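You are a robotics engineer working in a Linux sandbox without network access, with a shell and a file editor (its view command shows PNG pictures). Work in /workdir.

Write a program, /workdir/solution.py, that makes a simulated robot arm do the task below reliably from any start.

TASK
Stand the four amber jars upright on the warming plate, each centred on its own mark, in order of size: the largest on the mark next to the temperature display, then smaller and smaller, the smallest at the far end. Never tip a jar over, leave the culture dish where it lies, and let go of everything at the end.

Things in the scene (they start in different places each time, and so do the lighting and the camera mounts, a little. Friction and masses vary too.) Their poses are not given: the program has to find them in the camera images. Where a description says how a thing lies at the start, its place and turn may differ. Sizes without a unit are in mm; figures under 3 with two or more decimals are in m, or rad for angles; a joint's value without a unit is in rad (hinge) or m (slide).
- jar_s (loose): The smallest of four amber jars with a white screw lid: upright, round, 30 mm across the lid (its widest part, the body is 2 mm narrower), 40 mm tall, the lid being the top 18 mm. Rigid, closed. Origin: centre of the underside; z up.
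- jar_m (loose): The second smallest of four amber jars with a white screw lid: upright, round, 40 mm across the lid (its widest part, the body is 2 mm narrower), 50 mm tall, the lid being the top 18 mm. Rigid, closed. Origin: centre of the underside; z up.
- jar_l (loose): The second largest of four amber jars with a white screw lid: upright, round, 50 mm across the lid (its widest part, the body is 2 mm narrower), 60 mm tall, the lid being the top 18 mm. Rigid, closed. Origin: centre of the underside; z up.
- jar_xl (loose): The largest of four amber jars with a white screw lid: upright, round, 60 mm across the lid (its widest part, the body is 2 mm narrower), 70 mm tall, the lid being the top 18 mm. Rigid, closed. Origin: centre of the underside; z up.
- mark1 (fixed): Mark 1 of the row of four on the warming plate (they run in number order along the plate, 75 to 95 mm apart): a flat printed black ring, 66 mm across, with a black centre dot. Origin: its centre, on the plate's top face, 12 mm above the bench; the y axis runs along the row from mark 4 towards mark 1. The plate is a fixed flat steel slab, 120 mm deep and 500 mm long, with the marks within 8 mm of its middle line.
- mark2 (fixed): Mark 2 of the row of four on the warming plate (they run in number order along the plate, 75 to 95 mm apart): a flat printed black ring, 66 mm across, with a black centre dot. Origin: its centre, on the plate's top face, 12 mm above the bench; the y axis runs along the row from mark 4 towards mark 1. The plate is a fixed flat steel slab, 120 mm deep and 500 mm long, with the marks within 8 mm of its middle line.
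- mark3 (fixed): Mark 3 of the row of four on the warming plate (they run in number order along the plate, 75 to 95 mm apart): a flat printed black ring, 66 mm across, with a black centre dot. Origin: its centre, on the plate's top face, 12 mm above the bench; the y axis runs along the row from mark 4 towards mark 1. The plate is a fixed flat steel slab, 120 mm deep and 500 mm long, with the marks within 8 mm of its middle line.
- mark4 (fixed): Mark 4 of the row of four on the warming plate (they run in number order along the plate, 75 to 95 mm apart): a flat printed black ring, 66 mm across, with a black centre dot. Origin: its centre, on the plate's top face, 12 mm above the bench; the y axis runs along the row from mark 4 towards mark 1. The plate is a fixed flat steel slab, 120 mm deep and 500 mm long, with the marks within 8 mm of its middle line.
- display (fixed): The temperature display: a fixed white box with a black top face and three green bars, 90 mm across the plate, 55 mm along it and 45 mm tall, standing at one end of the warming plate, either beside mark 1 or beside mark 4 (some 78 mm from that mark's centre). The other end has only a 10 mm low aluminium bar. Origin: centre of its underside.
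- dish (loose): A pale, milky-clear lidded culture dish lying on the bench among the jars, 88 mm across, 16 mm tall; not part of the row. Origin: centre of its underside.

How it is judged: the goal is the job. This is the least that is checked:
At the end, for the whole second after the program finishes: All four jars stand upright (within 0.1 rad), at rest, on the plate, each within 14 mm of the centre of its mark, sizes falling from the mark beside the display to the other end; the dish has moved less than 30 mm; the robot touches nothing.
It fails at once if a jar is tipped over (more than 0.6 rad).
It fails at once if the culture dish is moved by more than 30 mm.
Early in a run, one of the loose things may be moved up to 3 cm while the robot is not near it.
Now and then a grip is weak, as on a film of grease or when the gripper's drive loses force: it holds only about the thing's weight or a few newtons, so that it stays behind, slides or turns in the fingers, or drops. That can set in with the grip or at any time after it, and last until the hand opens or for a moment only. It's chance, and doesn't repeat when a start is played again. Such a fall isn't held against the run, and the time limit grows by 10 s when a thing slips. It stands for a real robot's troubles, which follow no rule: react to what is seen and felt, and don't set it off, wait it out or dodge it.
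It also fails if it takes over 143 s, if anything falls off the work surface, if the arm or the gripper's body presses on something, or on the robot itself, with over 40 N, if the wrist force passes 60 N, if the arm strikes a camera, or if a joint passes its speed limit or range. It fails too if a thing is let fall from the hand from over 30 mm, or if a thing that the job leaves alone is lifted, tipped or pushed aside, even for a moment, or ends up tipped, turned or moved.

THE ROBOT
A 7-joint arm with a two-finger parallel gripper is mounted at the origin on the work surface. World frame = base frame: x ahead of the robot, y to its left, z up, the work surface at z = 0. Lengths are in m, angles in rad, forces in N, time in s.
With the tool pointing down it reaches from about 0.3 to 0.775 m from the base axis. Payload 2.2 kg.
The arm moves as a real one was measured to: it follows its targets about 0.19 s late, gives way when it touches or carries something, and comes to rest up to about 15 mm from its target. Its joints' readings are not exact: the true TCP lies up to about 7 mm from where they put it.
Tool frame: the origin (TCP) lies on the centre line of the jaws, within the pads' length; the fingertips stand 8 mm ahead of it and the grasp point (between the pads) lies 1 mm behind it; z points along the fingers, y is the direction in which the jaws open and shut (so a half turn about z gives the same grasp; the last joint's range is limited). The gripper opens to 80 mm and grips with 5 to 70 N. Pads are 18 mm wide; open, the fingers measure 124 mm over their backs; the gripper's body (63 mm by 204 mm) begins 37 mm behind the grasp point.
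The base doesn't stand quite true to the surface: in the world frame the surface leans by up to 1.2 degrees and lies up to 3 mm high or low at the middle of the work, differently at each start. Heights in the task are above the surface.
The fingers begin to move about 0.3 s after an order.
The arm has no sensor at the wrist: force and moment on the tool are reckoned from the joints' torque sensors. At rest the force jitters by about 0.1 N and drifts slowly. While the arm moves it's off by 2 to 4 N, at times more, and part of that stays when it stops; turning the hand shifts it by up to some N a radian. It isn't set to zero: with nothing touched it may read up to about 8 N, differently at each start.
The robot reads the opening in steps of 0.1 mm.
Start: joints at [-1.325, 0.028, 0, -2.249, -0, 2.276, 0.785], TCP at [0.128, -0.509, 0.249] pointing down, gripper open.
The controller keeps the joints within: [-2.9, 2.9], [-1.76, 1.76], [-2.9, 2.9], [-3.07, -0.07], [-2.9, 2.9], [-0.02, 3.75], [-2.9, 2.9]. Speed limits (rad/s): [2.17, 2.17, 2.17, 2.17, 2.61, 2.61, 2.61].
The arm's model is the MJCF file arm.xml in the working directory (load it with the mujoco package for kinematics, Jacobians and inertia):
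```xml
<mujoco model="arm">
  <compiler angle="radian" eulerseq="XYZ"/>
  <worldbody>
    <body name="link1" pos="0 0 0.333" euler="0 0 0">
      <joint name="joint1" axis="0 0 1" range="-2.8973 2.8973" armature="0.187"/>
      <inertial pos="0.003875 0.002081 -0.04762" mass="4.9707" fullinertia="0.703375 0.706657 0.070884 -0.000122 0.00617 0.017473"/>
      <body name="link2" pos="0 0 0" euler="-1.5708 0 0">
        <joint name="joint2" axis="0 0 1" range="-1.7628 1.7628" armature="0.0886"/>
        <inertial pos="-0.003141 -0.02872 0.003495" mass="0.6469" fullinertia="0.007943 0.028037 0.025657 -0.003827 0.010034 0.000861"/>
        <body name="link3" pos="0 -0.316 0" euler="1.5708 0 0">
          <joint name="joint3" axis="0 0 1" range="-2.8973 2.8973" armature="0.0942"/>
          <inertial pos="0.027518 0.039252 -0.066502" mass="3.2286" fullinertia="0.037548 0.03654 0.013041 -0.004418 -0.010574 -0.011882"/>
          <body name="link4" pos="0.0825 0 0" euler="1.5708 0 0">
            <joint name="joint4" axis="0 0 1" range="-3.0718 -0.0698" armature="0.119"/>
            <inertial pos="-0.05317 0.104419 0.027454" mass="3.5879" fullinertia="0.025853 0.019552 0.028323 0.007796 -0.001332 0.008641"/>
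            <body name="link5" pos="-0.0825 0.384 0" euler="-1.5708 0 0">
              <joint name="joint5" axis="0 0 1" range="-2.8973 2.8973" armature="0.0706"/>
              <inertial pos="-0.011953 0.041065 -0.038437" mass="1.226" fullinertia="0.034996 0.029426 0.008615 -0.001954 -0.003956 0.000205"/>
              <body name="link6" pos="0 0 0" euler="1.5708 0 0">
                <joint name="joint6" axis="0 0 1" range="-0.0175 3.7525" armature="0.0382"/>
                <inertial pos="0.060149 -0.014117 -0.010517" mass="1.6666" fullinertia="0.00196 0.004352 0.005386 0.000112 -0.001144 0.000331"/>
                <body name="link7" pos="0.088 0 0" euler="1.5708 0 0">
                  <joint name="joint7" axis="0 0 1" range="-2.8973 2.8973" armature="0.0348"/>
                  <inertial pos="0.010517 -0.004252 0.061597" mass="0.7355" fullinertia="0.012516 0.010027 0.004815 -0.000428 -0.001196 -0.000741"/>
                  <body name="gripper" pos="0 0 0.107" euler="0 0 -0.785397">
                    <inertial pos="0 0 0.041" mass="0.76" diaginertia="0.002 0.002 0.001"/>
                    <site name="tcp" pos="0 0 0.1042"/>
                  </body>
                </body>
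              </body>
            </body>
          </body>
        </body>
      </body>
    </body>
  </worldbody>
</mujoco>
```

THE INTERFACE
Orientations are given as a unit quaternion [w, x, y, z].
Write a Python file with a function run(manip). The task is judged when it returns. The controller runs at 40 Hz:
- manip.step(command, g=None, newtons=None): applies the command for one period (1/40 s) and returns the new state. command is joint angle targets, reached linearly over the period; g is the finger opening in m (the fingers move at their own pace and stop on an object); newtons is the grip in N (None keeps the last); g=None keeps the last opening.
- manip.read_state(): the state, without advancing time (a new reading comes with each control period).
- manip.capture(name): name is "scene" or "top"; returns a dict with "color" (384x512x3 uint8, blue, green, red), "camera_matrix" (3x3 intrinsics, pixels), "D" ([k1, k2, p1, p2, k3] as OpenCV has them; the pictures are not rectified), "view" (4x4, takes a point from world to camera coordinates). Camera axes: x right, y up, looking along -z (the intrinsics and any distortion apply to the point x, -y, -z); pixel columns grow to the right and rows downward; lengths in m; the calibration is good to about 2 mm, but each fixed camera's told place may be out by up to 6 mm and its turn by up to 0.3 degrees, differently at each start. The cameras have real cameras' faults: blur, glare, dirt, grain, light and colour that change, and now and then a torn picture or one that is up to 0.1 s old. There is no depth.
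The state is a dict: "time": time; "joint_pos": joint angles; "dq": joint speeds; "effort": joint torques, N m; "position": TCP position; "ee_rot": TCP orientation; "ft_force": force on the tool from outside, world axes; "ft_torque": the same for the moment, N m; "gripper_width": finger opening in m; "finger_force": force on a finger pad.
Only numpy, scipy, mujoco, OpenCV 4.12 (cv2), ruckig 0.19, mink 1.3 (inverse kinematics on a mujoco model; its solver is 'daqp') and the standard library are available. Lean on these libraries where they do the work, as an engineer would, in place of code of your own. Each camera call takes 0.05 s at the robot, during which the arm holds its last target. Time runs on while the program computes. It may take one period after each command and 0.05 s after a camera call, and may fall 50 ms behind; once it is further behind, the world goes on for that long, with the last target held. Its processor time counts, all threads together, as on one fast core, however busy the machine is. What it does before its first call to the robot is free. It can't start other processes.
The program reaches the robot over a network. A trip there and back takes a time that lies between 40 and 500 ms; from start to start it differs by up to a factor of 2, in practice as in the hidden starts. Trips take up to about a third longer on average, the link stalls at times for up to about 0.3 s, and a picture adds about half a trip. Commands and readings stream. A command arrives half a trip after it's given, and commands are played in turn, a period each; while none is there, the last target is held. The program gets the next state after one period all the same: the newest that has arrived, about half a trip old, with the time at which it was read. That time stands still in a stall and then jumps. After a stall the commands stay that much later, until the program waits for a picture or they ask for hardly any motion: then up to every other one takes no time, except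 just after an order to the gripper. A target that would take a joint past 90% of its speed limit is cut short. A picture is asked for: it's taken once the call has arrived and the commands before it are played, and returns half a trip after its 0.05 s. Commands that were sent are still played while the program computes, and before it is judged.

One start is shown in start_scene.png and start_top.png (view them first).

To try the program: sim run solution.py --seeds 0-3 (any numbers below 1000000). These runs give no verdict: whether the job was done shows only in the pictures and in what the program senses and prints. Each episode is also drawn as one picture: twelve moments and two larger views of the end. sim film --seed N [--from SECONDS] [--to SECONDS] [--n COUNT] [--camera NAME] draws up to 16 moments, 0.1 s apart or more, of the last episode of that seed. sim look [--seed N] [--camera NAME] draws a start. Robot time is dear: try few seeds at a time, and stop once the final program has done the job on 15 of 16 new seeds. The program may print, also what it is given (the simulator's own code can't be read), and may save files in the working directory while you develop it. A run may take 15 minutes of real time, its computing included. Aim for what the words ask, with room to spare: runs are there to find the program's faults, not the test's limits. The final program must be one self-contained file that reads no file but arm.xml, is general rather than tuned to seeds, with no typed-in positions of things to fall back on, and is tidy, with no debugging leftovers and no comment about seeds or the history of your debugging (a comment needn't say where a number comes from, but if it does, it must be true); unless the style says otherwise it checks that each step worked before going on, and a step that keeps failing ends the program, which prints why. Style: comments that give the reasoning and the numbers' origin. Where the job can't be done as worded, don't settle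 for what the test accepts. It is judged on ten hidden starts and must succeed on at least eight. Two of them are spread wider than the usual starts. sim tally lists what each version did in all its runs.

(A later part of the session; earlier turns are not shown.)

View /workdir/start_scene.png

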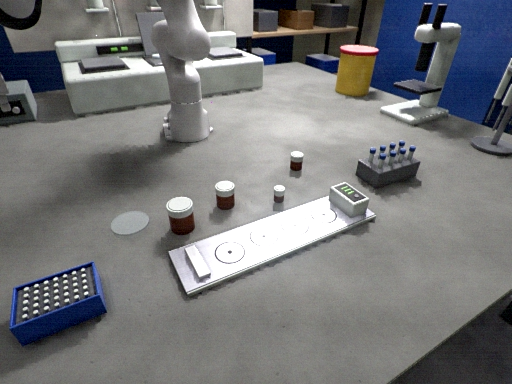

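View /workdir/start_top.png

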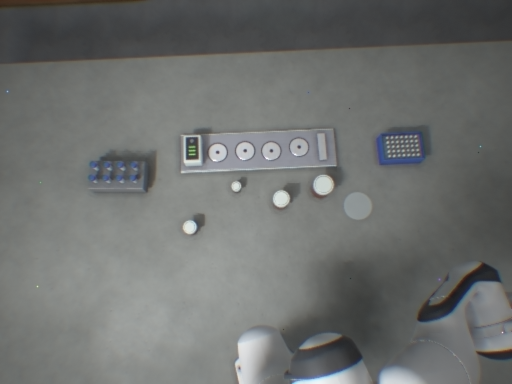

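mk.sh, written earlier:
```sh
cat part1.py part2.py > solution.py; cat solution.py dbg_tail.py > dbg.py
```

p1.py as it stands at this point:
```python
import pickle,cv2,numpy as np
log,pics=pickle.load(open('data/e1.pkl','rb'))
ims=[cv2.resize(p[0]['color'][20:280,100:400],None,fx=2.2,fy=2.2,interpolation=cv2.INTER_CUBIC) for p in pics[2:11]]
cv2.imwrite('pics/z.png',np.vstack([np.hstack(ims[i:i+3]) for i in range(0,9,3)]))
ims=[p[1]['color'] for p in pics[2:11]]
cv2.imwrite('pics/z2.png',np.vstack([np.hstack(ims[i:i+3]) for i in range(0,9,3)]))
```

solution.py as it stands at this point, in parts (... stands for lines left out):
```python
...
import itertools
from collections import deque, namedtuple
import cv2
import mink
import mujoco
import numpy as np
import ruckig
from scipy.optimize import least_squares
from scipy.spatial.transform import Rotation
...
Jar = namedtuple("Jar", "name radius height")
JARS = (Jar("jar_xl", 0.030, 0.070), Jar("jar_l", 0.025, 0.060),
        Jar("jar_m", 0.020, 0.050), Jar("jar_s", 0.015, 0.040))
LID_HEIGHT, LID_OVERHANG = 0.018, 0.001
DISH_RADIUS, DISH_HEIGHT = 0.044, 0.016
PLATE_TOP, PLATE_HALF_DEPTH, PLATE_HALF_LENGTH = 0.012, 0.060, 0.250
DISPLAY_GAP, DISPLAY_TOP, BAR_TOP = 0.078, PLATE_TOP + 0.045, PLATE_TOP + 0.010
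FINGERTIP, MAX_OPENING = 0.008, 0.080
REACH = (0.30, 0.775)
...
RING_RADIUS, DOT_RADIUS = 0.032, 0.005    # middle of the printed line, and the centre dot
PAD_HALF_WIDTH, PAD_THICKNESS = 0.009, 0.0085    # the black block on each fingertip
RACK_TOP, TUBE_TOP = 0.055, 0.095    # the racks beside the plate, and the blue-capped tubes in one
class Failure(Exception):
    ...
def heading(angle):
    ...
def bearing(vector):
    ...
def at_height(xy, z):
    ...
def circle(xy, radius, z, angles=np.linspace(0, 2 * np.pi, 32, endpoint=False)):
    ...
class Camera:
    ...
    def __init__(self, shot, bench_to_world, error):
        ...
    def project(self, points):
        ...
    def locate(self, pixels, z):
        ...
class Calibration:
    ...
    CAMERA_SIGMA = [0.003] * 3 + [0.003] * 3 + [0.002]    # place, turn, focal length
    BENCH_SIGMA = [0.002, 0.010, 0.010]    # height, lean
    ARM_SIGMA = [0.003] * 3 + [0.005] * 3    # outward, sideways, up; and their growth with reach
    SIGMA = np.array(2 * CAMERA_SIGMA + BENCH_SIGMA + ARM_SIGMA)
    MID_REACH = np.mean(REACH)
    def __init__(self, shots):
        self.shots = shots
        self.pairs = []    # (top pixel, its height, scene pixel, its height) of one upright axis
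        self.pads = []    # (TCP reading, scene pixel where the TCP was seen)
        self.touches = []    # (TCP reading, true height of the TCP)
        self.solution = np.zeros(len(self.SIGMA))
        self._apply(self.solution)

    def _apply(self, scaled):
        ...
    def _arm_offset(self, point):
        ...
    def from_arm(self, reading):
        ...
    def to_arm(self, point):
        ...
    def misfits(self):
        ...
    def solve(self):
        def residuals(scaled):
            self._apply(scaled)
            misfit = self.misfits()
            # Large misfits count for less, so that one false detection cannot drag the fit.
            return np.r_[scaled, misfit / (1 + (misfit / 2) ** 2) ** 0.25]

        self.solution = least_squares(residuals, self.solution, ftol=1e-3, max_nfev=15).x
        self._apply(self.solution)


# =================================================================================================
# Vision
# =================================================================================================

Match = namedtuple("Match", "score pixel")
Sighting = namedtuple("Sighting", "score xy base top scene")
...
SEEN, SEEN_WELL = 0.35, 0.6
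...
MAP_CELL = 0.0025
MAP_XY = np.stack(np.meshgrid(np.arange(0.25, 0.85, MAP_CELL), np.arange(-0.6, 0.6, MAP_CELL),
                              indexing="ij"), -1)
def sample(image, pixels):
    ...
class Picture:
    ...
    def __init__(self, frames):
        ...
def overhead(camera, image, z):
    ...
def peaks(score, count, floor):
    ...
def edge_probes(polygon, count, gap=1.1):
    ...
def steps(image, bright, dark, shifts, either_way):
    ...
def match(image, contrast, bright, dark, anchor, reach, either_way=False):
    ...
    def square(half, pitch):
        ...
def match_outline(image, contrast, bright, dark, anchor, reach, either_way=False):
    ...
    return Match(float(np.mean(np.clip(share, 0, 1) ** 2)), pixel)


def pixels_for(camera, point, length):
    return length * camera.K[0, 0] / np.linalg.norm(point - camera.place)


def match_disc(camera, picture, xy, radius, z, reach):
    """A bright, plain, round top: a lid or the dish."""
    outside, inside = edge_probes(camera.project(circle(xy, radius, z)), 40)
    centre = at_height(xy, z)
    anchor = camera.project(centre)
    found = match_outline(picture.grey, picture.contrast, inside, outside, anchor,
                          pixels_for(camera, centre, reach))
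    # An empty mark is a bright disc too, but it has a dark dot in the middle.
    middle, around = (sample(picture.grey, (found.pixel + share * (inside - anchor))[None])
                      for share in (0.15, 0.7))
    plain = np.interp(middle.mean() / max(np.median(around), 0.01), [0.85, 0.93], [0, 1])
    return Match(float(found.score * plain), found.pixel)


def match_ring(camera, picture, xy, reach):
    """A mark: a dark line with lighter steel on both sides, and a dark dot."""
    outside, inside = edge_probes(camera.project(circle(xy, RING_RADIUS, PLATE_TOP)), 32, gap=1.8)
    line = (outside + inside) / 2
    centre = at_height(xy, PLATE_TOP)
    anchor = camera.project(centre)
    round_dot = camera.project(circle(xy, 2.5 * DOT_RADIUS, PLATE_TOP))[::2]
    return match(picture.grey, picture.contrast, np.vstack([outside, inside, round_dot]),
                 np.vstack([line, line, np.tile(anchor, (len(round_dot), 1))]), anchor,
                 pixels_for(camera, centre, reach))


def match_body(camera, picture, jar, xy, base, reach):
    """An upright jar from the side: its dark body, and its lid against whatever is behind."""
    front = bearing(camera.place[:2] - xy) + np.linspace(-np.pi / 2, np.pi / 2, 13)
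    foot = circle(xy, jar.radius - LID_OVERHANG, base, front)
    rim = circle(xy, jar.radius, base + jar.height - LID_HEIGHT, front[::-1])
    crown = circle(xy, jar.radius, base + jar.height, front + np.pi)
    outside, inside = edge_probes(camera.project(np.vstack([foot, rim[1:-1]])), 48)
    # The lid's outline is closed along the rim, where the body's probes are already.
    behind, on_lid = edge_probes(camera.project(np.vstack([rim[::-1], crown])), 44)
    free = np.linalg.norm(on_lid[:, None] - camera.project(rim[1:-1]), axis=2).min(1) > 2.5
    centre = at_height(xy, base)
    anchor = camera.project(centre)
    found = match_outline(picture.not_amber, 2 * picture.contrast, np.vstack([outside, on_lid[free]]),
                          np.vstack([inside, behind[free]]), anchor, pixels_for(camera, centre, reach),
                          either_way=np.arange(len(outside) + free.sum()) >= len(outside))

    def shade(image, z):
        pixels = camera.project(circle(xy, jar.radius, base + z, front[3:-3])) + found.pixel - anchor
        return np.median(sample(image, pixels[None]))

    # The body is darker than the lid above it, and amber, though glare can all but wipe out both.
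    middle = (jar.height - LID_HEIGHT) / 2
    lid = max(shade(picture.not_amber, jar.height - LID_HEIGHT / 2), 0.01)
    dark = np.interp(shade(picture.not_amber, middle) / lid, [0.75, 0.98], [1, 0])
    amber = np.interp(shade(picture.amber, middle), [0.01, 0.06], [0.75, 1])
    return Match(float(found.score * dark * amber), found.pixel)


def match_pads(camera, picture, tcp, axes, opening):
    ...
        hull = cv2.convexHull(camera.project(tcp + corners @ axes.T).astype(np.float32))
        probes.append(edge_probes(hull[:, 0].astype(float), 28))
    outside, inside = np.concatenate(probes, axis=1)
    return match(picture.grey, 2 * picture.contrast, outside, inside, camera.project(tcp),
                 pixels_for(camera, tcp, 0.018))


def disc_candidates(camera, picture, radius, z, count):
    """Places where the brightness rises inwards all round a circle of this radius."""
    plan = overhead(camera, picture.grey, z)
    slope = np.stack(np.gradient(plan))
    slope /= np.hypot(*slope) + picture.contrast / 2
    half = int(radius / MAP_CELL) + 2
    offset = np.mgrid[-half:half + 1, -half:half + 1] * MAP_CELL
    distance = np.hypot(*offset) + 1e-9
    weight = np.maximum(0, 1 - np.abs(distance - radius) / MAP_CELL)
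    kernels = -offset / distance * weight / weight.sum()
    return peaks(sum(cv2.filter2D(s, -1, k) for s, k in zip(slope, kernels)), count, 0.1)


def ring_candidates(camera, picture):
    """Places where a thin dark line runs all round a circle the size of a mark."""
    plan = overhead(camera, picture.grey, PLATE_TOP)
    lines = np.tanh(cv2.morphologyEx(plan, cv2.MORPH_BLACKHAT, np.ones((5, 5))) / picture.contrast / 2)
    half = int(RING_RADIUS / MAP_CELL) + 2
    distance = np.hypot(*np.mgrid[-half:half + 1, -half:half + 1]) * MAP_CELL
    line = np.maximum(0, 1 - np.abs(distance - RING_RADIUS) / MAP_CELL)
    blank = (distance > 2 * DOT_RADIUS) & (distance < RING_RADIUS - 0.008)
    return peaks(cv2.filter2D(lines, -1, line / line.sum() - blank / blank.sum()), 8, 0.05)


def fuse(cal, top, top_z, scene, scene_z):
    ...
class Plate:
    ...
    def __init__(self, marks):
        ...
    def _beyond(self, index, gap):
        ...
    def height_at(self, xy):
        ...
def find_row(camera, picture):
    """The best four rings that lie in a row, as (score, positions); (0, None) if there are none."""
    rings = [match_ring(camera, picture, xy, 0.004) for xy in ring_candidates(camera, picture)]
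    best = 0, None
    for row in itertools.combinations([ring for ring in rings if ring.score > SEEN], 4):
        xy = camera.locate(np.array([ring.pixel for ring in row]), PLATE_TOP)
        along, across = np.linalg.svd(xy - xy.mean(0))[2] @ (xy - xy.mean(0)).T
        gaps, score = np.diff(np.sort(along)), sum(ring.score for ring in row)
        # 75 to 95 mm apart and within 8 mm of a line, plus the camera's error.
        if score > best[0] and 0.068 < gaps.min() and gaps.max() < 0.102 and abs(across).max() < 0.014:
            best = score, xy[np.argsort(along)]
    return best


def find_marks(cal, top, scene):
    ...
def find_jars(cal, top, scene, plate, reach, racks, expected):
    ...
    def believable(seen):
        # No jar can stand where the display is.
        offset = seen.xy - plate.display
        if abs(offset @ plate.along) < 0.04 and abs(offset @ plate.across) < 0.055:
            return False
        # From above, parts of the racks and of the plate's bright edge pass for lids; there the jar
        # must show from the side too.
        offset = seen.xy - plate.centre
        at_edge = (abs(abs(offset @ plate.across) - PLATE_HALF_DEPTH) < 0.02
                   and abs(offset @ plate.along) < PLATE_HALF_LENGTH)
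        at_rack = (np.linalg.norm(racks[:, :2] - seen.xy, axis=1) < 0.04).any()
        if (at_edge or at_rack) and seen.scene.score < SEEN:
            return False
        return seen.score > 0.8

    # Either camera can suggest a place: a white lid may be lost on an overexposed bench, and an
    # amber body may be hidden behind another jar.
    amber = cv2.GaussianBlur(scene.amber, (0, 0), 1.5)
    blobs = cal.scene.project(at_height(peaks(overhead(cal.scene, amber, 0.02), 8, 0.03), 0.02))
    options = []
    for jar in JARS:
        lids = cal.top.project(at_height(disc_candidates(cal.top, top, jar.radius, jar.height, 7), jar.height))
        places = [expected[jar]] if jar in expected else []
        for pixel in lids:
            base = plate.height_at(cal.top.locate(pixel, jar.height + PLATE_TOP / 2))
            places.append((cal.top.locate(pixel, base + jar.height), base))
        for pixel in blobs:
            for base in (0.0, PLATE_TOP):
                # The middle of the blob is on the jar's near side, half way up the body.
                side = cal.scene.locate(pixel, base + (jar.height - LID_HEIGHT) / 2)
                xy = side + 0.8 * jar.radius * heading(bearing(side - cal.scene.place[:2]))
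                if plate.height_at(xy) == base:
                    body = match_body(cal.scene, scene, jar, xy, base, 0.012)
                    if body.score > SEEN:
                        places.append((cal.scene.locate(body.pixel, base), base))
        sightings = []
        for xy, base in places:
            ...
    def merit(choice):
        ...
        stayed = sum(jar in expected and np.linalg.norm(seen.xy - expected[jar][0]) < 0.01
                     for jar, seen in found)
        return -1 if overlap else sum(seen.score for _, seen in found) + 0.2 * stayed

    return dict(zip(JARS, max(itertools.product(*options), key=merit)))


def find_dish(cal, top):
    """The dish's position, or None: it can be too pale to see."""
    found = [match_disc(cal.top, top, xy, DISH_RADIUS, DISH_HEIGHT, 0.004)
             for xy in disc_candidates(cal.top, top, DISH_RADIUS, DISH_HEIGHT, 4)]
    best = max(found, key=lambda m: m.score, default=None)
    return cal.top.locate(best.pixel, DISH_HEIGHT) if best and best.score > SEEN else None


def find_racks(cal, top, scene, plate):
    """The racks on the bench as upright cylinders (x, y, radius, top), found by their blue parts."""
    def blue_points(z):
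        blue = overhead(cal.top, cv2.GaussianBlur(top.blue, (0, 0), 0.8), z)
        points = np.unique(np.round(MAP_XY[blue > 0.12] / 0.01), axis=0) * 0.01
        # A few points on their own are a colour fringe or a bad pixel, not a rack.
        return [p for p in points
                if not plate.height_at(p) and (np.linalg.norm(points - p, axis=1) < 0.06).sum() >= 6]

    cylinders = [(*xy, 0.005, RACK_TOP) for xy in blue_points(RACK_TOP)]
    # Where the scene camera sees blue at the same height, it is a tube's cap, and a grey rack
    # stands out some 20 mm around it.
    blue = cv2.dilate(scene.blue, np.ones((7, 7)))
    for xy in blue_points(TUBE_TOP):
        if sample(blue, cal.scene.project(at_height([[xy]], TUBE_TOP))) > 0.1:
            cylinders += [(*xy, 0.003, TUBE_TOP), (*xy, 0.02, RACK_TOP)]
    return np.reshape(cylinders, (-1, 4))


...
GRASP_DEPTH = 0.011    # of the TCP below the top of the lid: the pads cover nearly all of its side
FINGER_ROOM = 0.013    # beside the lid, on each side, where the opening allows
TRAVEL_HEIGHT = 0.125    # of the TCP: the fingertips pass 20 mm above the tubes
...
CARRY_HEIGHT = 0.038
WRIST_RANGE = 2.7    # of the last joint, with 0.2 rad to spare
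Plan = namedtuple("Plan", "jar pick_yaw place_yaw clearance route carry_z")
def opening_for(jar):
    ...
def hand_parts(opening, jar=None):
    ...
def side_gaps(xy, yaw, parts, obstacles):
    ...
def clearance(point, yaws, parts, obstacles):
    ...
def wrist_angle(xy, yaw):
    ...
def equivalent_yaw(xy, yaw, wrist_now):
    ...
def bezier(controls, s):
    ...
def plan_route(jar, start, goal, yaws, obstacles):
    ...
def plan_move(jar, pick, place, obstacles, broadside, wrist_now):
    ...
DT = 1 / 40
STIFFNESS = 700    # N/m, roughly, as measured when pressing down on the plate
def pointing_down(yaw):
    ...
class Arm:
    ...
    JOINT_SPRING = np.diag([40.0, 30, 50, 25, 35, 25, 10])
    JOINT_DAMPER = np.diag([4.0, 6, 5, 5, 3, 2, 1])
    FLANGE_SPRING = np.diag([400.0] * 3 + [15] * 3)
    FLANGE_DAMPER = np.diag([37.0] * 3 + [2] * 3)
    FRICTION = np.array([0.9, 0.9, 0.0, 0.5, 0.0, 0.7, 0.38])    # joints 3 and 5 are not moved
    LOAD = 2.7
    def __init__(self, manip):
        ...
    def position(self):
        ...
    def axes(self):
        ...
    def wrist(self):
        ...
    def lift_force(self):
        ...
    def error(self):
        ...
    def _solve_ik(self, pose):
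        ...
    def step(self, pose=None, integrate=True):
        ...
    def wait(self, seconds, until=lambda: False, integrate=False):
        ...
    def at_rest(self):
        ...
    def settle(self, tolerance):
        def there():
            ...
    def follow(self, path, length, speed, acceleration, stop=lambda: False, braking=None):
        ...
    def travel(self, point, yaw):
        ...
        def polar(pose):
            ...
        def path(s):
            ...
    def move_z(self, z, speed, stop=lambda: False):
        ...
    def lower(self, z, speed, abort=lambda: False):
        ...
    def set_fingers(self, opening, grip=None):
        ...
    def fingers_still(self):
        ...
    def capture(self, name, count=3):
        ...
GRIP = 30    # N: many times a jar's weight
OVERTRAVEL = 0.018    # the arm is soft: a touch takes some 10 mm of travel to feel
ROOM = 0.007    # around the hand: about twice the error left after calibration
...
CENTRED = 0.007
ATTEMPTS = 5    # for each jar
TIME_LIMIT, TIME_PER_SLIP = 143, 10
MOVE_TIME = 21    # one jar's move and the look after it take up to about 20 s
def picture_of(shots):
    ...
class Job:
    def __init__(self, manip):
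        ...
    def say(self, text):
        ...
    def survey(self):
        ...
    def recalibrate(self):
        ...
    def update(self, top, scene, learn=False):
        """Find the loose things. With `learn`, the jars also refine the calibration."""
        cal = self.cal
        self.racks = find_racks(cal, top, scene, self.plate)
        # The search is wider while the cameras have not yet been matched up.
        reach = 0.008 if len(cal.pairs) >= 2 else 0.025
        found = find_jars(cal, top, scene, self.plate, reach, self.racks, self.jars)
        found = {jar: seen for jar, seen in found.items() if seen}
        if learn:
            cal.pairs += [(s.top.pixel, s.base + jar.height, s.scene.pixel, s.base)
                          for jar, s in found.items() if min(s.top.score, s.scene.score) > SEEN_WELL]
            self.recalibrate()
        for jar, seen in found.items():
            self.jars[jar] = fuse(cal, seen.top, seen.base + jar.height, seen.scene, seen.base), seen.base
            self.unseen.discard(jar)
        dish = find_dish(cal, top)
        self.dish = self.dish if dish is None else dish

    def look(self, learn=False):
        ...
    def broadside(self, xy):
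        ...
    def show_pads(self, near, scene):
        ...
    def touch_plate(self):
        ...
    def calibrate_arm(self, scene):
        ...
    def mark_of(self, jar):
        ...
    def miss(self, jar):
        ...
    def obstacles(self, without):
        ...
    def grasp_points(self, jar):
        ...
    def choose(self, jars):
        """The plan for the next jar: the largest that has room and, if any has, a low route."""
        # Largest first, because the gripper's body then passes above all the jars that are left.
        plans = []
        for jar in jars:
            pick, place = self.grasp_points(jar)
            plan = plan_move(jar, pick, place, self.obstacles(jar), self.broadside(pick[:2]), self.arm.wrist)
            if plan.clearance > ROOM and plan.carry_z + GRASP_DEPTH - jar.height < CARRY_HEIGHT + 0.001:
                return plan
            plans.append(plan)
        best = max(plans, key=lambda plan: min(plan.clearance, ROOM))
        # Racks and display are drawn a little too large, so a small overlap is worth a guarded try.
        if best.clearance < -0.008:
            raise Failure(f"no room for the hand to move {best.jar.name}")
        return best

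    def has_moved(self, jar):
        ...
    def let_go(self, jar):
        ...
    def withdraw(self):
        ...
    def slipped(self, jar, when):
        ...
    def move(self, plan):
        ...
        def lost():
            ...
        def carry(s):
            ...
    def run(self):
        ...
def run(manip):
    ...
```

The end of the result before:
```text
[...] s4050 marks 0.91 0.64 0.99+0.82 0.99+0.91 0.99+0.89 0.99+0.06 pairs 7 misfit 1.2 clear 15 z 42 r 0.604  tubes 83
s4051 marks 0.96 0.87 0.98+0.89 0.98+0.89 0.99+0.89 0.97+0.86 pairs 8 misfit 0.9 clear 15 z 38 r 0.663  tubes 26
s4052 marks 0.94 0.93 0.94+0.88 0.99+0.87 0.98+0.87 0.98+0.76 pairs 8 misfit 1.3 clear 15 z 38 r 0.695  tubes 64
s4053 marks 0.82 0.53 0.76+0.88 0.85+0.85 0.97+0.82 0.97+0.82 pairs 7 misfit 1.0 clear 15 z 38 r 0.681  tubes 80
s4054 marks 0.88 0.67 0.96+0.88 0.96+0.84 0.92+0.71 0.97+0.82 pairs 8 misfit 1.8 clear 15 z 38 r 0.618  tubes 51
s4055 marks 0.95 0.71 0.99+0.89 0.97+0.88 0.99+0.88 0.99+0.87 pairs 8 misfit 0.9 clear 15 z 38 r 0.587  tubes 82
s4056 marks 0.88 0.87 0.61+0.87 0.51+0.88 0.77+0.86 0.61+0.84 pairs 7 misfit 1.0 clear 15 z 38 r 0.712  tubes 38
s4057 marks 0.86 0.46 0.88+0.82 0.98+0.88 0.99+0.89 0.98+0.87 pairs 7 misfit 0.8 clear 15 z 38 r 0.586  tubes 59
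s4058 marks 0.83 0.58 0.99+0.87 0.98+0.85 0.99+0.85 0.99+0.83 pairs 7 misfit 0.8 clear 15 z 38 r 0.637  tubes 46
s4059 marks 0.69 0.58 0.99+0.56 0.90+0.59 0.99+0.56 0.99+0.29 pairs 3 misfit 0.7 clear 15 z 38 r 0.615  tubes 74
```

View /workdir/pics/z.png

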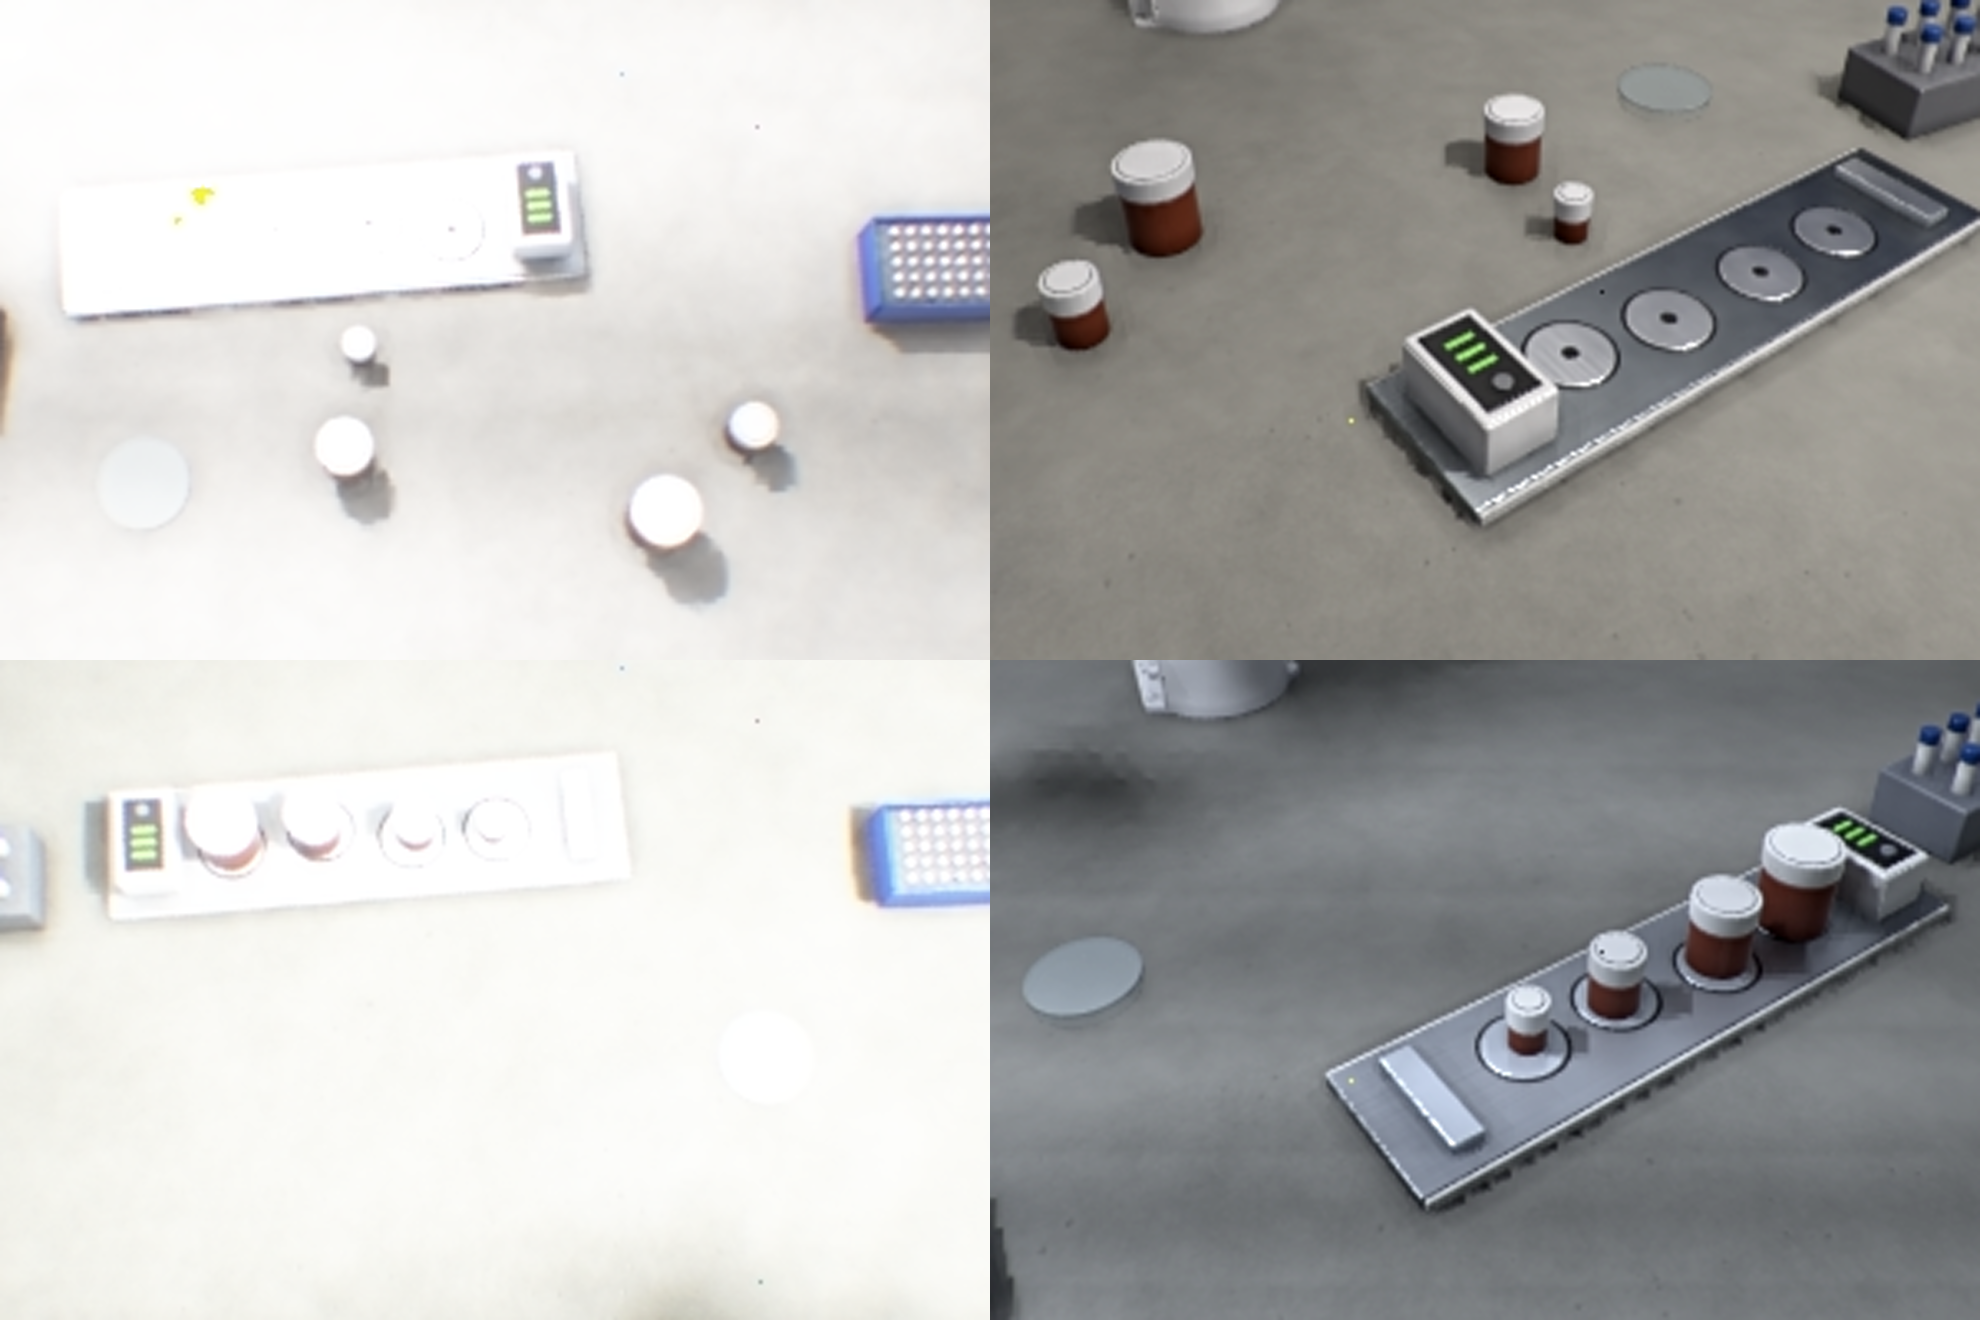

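```bash
cd /workdir; cp part1.py part1_old.py; python - <<'E'
import pickle
_,P=pickle.load(open('data/run3007.pkl','rb'))
pickle.dump({'top':P[0][2],'scene':P[1][2]},open('st/s3007.pkl','wb'))
s=open('part1.py').read()

# rings
a=s.index('def match_ring'); b=s.index('def match_body')
s=s[:a]+'''def match_ring(camera, picture, xy, reach):
    """A mark: a dark line round a lighter disc with a dark dot."""
    outside, inside = edge_probes(camera.project(circle(xy, RING_RADIUS, PLATE_TOP)), 32, gap=1.8)
    line = (outside + inside) / 2
    centre = at_height(xy, PLATE_TOP)
    anchor = camera.project(centre)
    round_dot = camera.project(circle(xy, 2.5 * DOT_RADIUS, PLATE_TOP))[::2]
    # The steel outside can be as dark as the line, so it gets fewer probes.
    return match(picture.grey, picture.contrast, np.vstack([outside[::2], inside, round_dot]),
                 np.vstack([line[::2], line, np.tile(anchor, (len(round_dot), 1))]), anchor,
                 pixels_for(camera, centre, reach))


'''+s[b:]
s=s.replace('''def disc_candidates(camera, picture, radius, z, count):
    """Places where the brightness rises inwards all round a circle of this radius."""
    plan = overhead(camera, picture.grey, z)
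    slope = np.stack(np.gradient(plan))
    slope /= np.hypot(*slope) + picture.contrast / 2''','''def disc_candidates(camera, image, contrast, radius, z, count):
    """Places where the image rises inwards all round a circle of this radius."""
    slope = np.stack(np.gradient(overhead(camera, image, z)))
    slope /= np.hypot(*slope) + contrast / 2''')
s=s.replace('''        lids = cal.top.project(at_height(disc_candidates(cal.top, top, jar.radius, jar.height, 7), jar.height))
''','''        lids = disc_candidates(cal.top, top.grey, top.contrast, jar.radius, jar.height, 7)
''').replace("        for pixel in lids:\n","        for pixel in cal.top.project(at_height(lids, jar.height)):\n")
s=s.replace('''    """Places where a thin dark line runs all round a circle the size of a mark."""''','''    """Places with a thin dark circle, or else a light disc, the size of a mark."""''')
s=s.replace('''    return peaks(cv2.filter2D(lines, -1, line / line.sum() - blank / blank.sum()), 8, 0.05)
''','''    circles = peaks(cv2.filter2D(lines, -1, line / line.sum() - blank / blank.sum()), 8, 0.05)
    discs = disc_candidates(camera, picture.grey, picture.contrast, RING_RADIUS - 0.002, PLATE_TOP, 6)
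    return [*circles, *(xy for xy in discs if not (np.linalg.norm(circles - xy, axis=1) < 0.004).any())]
''')
a=s.index('def find_dish'); b=s.index('def find_racks')
s=s[:a]+'''def find_dish(cal, top, scene, plate, racks):
    """The dish's position, or None: it can be too pale to see."""
    # It is bluer than the bench and mostly lighter; either can show it, in either camera.
    views = [(camera, image, contrast) for camera, picture in ((cal.top, top), (cal.scene, scene))
             for image, contrast in ((picture.grey, picture.contrast), (picture.blue, picture.contrast / 4))]
    best_score, best = 2 * SEEN, None
    for xy in np.vstack([disc_candidates(*view, DISH_RADIUS, DISH_HEIGHT, 4) for view in views]):
        if plate.height_at(xy) or (np.linalg.norm(racks[:, :2] - xy, axis=1) < DISH_RADIUS).any():
            continue
        score = 0
        for camera, image, contrast in views:
            outside, inside = edge_probes(camera.project(circle(xy, DISH_RADIUS, DISH_HEIGHT)), 40)
            score += match_outline(image, contrast, inside, outside, np.zeros(2), 1.4).score
        if score > best_score:
            best_score, best = score, xy
    return best


'''+s[b:]
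s=s.replace('"""A bright, plain, round top: a lid or the dish."""','"""A lid from above: a bright, plain disc."""').replace("match_disc","match_lid")

# uncertainty
s=s.replace('''        self.solution = least_squares(residuals, self.solution, ftol=1e-3, max_nfev=15).x
        self._apply(self.solution)
''','''        fit = least_squares(residuals, self.solution, ftol=1e-3, max_nfev=15)
        self.solution, self.covariance = fit.x, np.linalg.inv(fit.jac.T @ fit.jac)
        self._apply(self.solution)

    def height_doubt(self, places):
        """The standard deviation of the bench's height, as the arm reads it, at each place."""
        def heights(scaled):
            self._apply(scaled)
            return np.array([self.to_arm(at_height(xy, 0))[2] for xy in places])

        slopes = np.array([heights(self.solution + nudge) for nudge in np.eye(len(self.SIGMA))])
        slopes -= heights(self.solution)
        return np.sqrt(np.einsum("ip,ij,jp->p", slopes, self.covariance, slopes))
''').replace('''        self.solution = np.zeros(len(self.SIGMA))
''','''        self.solution, self.covariance = np.zeros(len(self.SIGMA)), np.eye(len(self.SIGMA))
''')
open('part1.py','w').write(s)
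s=open('part2.py').read()
s=s.replace("find_dish(cal, top)","find_dish(cal, top, scene, self.plate, self.racks)")
open('part2.py','w').write(s)
E
sh mk.sh; cat > surv2.py <<'E'
import pickle,sys,time,glob
src=open('solution.py').read().replace("    return best\n\n\ndef find_racks","    global DS;DS=best_score\n    return best\n\n\ndef find_racks")
exec(src)
np.set_printoptions(linewidth=220,suppress=True,precision=1)
class FA:
    wrist=.78; state={'time':0}
    def capture(s,n): return d[n][:3]
    def wait(s,t): pass
ims=[]
for f in sorted(glob.glob('st/*.pkl'))+sorted(glob.glob('data/g*.pkl')):
    d=pickle.load(open(f,'rb'))
    j=Job.__new__(Job);j.arm=FA();j.jars={};j.unseen=set(JARS);j.dish=None
    try: j.survey()
    except Failure as e: print(f,'FAIL',e);continue
    top,scene=picture_of(d['top'][:3]),picture_of(d['scene'][:3]);c=j.cal
    rows=[find_row(c.top,top)[0],find_row(c.scene,scene)[0]]
    pl=sorted((xy for xy,_ in j.jars.values()),key=lambda p:p[1])
    for xy in (pl[0],pl[-1],j.plate.centre):
        p=at_height(xy,.125);c.pads.append((c.to_arm(p),c.scene.project(p)))
    c.touches.append((c.to_arm(at_height(j.plate.centre,.02)),.02));c.solve()
    print(f,'rows',np.array(rows),'pairs',len(c.pairs),'jars',len(pl),'doubt',c.height_doubt(pl+list(j.plate.marks[[0,3]]))*1e3,'dish %.2f'%DS,'mis %.1f'%abs(c.misfits()).max())
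    im=d['scene'][0]['color'].copy()
    if j.dish is not None: cv2.polylines(im,[(c.scene.project(circle(j.dish,.05,.016))*8).astype('i4')],True,(0,0,255),1,cv2.LINE_AA,3)
    cv2.circle(im,tuple(c.scene.project(at_height(j.plate.marks[0],.012)).astype(int)),4,(0,0,255),-1)
    ims.append(cv2.resize(im[130:330,60:440],None,fx=.65,fy=.65,interpolation=cv2.INTER_AREA))
ims+=[ims[0]*0]*(-len(ims)%8)
cv2.imwrite('pics/z.png',np.vstack([np.hstack(ims[i:i+8]) for i in range(0,len(ims),8)]))
E
python surv2.py
```

View /workdir/pics/z.png

```text
st/s3005.pkl rows [0. 3.] pairs 4 jars 4 doubt [1.5 1.6 0.8 1.2 0.7 0.7] dish 1.87 mis 0.6
st/s3007.pkl rows [0.  3.7] pairs 0 jars 4 doubt [3.1 1.8 1.5 2.7 1.3 1.3] dish 1.66 mis 0.0
st/s4000.pkl rows [3.7 0. ] pairs 6 jars 4 doubt [1.4 0.9 0.8 1.  0.6 0.6] dish 2.84 mis 0.9
st/s4001.pkl rows [3.7 4. ] pairs 7 jars 4 doubt [1.2 0.8 0.9 1.3 0.7 0.6] dish 2.81 mis 1.2
st/s4002.pkl rows [4.  3.8] pairs 8 jars 4 doubt [1.1 0.9 0.8 1.3 0.6 0.6] dish 2.30 mis 1.2
st/s4003.pkl rows [3.8 3.5] pairs 8 jars 4 doubt [1.  1.  0.8 1.1 0.6 0.6] dish 2.64 mis 1.3
st/s4004.pkl rows [3.9 3.8] pairs 8 jars 4 doubt [1.2 0.9 0.8 1.  0.6 0.6] dish 2.51 mis 0.8
st/s4005.pkl rows [3.9 3.7] pairs 8 jars 4 doubt [1.1 0.8 1.1 1.2 0.6 0.6] dish 2.38 mis 1.0
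st/s4006.pkl rows [3.2 0. ] pairs 7 jars 4 doubt [1.2 0.9 0.8 1.3 0.6 0.6] dish 2.69 mis 1.3
st/s4007.pkl rows [3.8 3.6] pairs 8 jars 4 doubt [1.2 1.4 1.  1.1 0.6 0.6] dish 2.09 mis 1.5
st/s4008.pkl rows [3.7 3.9] pairs 8 jars 4 doubt [1.  0.9 1.2 1.2 0.7 0.6] dish 2.71 mis 0.8
st/s4009.pkl rows [3.9 3.4] pairs 7 jars 4 doubt [1.1 0.8 1.1 1.3 0.6 0.7] dish 2.79 mis 1.0
st/s4010.pkl rows [3.8 3.5] pairs 7 jars 4 doubt [1.1 0.8 0.8 1.2 0.7 0.7] dish 1.94 mis 0.9
st/s4011.pkl rows [3.9 4. ] pairs 8 jars 4 doubt [1.3 0.9 0.8 1.  0.6 0.6] dish 2.93 mis 0.8
st/s4012.pkl rows [4.  3.6] pairs 8 jars 4 doubt [1.1 1.  0.8 1.1 0.6 0.6] dish 2.38 mis 0.9
st/s4013.pkl rows [3.8 3.3] pairs 8 jars 4 doubt [1.  1.  1.  1.2 0.6 0.6] dish 2.73 mis 0.8
st/s4014.pkl rows [3.8 3.7] pairs 8 jars 4 doubt [1.  0.9 0.9 1.  0.6 0.6] dish 2.83 mis 1.1
st/s4015.pkl rows [3.9 3.9] pairs 8 jars 4 doubt [0.8 1.3 0.9 1.2 0.6 0.6] dish 1.83 mis 1.8
st/s4016.pkl rows [3.6 3.6] pairs 8 jars 4 doubt [1.2 0.8 0.9 1.2 0.6 0.6] dish 2.33 mis 1.2
st/s4017.pkl rows [3.7 3.8] pairs 7 jars 4 doubt [1.1 1.4 1.  1.2 0.6 0.6] dish 2.74 mis 1.1
st/s4018.pkl rows [3.9 3.4] pairs 8 jars 4 doubt [1.3 1.1 0.7 1.1 0.6 0.7] dish 2.60 mis 0.9
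st/s4019.pkl rows [4. 0.] pairs 7 jars 4 doubt [1.2 1.2 1.2 1.1 0.6 0.6] dish 2.69 mis 0.6
st/s4020.pkl rows [3.8 3.5] pairs 8 jars 4 doubt [1.1 1.1 0.9 1.  0.6 0.6] dish 2.90 mis 0.9
st/s4021.pkl rows [3.9 3.6] pairs 8 jars 4 doubt [1.3 0.8 0.9 0.9 0.6 0.6] dish 2.63 mis 0.8
st/s4022.pkl rows [0.  3.8] pairs 5 jars 4 doubt [1.4 0.8 1.  1.3 0.6 0.6] dish 2.81 mis 1.0
st/s4023.pkl rows [3.9 3.8] pairs 8 jars 4 doubt [1.3 0.7 1.1 1.  0.6 0.6] dish 2.34 mis 1.1
st/s4024.pkl rows [3.4 3.7] pairs 8 jars 4 doubt [1.1 0.7 0.9 1.2 0.6 0.6] dish 2.85 mis 2.1
st/s4025.pkl rows [3.9 3.8] pairs 8 jars 4 doubt [1.2 1.2 0.7 1.1 0.6 0.6] dish 2.94 mis 1.8
st/s4026.pkl rows [3.9 3.2] pairs 8 jars 4 doubt [1.4 1.2 1.1 0.7 0.6 0.6] dish 2.49 mis 1.0
st/s4027.pkl rows [3.7 3.2] pairs 8 jars 4 doubt [1.4 0.8 1.2 0.9 0.6 0.6] dish 2.85 mis 0.6
st/s4028.pkl rows [4.  3.3] pairs 8 jars 4 doubt [1.2 0.9 0.7 1.2 0.6 0.6] dish 2.90 mis 0.8
st/s4029.pkl rows [3.8 3.9] pairs 8 jars 4 doubt [1.2 0.9 1.  1.  0.6 0.6] dish 2.95 mis 1.1
st/s4030.pkl rows [3.8 3.6] pairs 8 jars 4 doubt [1.1 0.8 0.7 1.2 0.6 0.6] dish 2.53 mis 1.0
st/s4031.pkl rows [3.9 3.6] pairs 8 jars 4 doubt [1.1 1.3 0.8 1.  0.6 0.6] dish 2.02 mis 1.3
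st/s4032.pkl rows [3.6 3.5] pairs 8 jars 4 doubt [1.  0.8 0.8 1.2 0.6 0.6] dish 2.63 mis 0.7
st/s4033.pkl rows [3.8 3.9] pairs 8 jars 4 doubt [0.8 0.9 1.  1.2 0.7 0.6] dish 2.93 mis 1.7
st/s4034.pkl rows [3.9 3.9] pairs 8 jars 4 doubt [1.1 0.8 1.  1.1 0.6 0.6] dish 2.91 mis 1.2
st/s4035.pkl rows [3.9 4. ] pairs 8 jars 4 doubt [1.2 1.  0.9 0.9 0.6 0.6] dish 2.85 mis 1.2
st/s4036.pkl rows [4.  3.7] pairs 8 jars 4 doubt [1.3 0.9 0.7 1.1 0.6 0.6] dish 3.18 mis 0.7
st/s4037.pkl rows [3.8 3.8] pairs 8 jars 4 doubt [1.1 1.  0.8 1.  0.6 0.7] dish 2.04 mis 0.7
st/s4038.pkl rows [3.9 4. ] pairs 8 jars 4 doubt [0.9 0.7 0.9 1.3 0.6 0.7] dish 3.31 mis 1.2
st/s4039.pkl rows [3.5 3.5] pairs 8 jars 4 doubt [1.1 0.8 0.8 1.3 0.6 0.6] dish 2.76 mis 0.8
st/s4040.pkl rows [4.  3.9] pairs 8 jars 4 doubt [0.8 1.4 1.1 1.1 0.6 0.6] dish 2.66 mis 0.8
st/s4041.pkl rows [4.  3.9] pairs 8 jars 4 doubt [1.1 1.  0.8 1.2 0.6 0.6] dish 2.69 mis 1.1
st/s4042.pkl rows [3.9 3.3] pairs 8 jars 4 doubt [1.3 0.9 0.8 1.2 0.6 0.6] dish 2.33 mis 2.4
st/s4043.pkl rows [3.8 3.5] pairs 8 jars 4 doubt [1.4 0.9 1.  0.8 0.7 0.7] dish 2.90 mis 1.4
st/s4044.pkl rows [4.  3.6] pairs 8 jars 4 doubt [1.2 1.  0.9 1.1 0.6 0.6] dish 2.79 mis 0.8
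st/s4045.pkl rows [3.6 3.6] pairs 8 jars 4 doubt [1.  0.8 1.1 1.1 0.7 0.6] dish 2.67 mis 1.5
st/s4046.pkl rows [3.9 3.1] pairs 8 jars 4 doubt [1.  0.9 1.  1.1 0.6 0.6] dish 2.85 mis 1.0
st/s4047.pkl rows [0. 4.] pairs 6 jars 4 doubt [1.3 0.8 1.  0.8 0.7 0.7] dish 2.88 mis 1.1
st/s4048.pkl rows [3.7 3.4] pairs 8 jars 4 doubt [0.9 1.2 1.5 1.1 0.6 0.6] dish 2.74 mis 1.9
st/s4049.pkl rows [3.9 3. ] pairs 8 jars 4 doubt [1.1 0.8 0.8 1.  0.7 0.7] dish 2.66 mis 0.7
st/s4050.pkl rows [3.9 3.3] pairs 7 jars 4 doubt [1.  1.1 1.  1.2 0.6 0.6] dish 3.00 mis 1.1
st/s4051.pkl rows [3.9 3.8] pairs 8 jars 4 doubt [1.1 1.  1.1 1.3 0.6 0.6] dish 3.24 mis 0.9
st/s4052.pkl rows [3.9 3.9] pairs 8 jars 4 doubt [1.2 1.1 0.9 1.3 0.6 0.6] dish 2.46 mis 1.8
st/s4053.pkl rows [3.6 3.4] pairs 8 jars 4 doubt [1.1 0.9 0.8 1.2 0.6 0.6] dish 2.92 mis 1.7
st/s4054.pkl rows [3.7 3.4] pairs 8 jars 4 doubt [1.1 0.9 0.9 1.  0.6 0.6] dish 2.06 mis 1.4
st/s4055.pkl rows [3.9 3.7] pairs 8 jars 4 doubt [1.2 0.9 0.9 0.9 0.6 0.6] dish 2.36 mis 1.3
st/s4056.pkl rows [3.7 3.9] pairs 7 jars 4 doubt [1.2 0.7 0.9 1.5 0.6 0.7] dish 1.88 mis 1.2
st/s4057.pkl rows [3.7 3.3] pairs 8 jars 4 doubt [1.1 0.9 1.1 1.  0.6 0.6] dish 2.78 mis 1.0
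st/s4058.pkl rows [3.8 3.3] pairs 8 jars 4 doubt [1.1 1.  0.8 1.  0.6 0.6] dish 3.05 mis 1.1
st/s4059.pkl rows [3.4 3.3] pairs 4 jars 4 doubt [1.9 1.4 2.3 1.5 0.8 0.8] dish 2.65 mis 0.8
data/g00.pkl rows [3.7 3.7] pairs 8 jars 4 doubt [1.  0.8 0.9 0.9 0.7 0.7] dish 2.38 mis 1.1
data/g01.pkl rows [3.8 3.6] pairs 7 jars 4 doubt [1.  1.3 0.8 1.2 0.6 0.6] dish 2.72 mis 0.8
data/g02.pkl rows [3.7 3.7] pairs 8 jars 4 doubt [1.  0.9 0.8 1.  0.6 0.7] dish 1.99 mis 0.9
data/g03.pkl rows [3.9 2.9] pairs 8 jars 4 doubt [1.4 1.1 1.  0.9 0.6 0.6] dish 2.40 mis 1.5
data/g04.pkl rows [3.7 3.9] pairs 8 jars 4 doubt [1.  1.2 0.8 0.9 0.7 0.7] dish 3.02 mis 1.4
data/g05.pkl rows [3.8 3.8] pairs 8 jars 4 doubt [1.2 0.9 0.7 1.2 0.6 0.6] dish 2.75 mis 1.4
data/g06.pkl rows [3.8 4. ] pairs 8 jars 4 doubt [0.9 1.3 1.1 1.2 0.6 0.7] dish 3.10 mis 1.4
data/g07.pkl rows [4.  3.6] pairs 8 jars 4 doubt [0.9 1.  1.  0.9 0.6 0.6] dish 2.73 mis 1.2
data/g08.pkl rows [3.8 3.5] pairs 8 jars 4 doubt [1.3 1.1 1.1 1.1 0.6 0.6] dish 3.16 mis 0.7
data/g09.pkl rows [3.7 3.6] pairs 8 jars 4 doubt [0.9 0.9 0.8 1.  0.6 0.6] dish 2.69 mis 1.6
data/g10.pkl rows [3.7 3.4] pairs 8 jars 4 doubt [1.2 0.9 0.9 1.1 0.6 0.6] dish 2.43 mis 1.2
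data/g11.pkl rows [3.7 4. ] pairs 6 jars 4 doubt [1.3 1.3 1.2 1.1 0.6 0.6] dish 2.20 mis 1.1
data/g12.pkl rows [3.8 3.7] pairs 8 jars 4 doubt [1.4 1.2 0.8 1.  0.6 0.6] dish 2.65 mis 1.2
data/g13.pkl rows [3.8 3.9] pairs 8 jars 4 doubt [1.2 1.  0.6 1.2 0.6 0.6] dish 2.87 mis 1.0
data/g14.pkl rows [4.  3.5] pairs 8 jars 4 doubt [1.3 0.8 1.1 0.8 0.6 0.7] dish 1.55 mis 0.7
data/g15.pkl rows [4.  3.7] pairs 8 jars 4 doubt [1.3 1.  0.7 1.1 0.6 0.6] dish 2.48 mis 1.2
```

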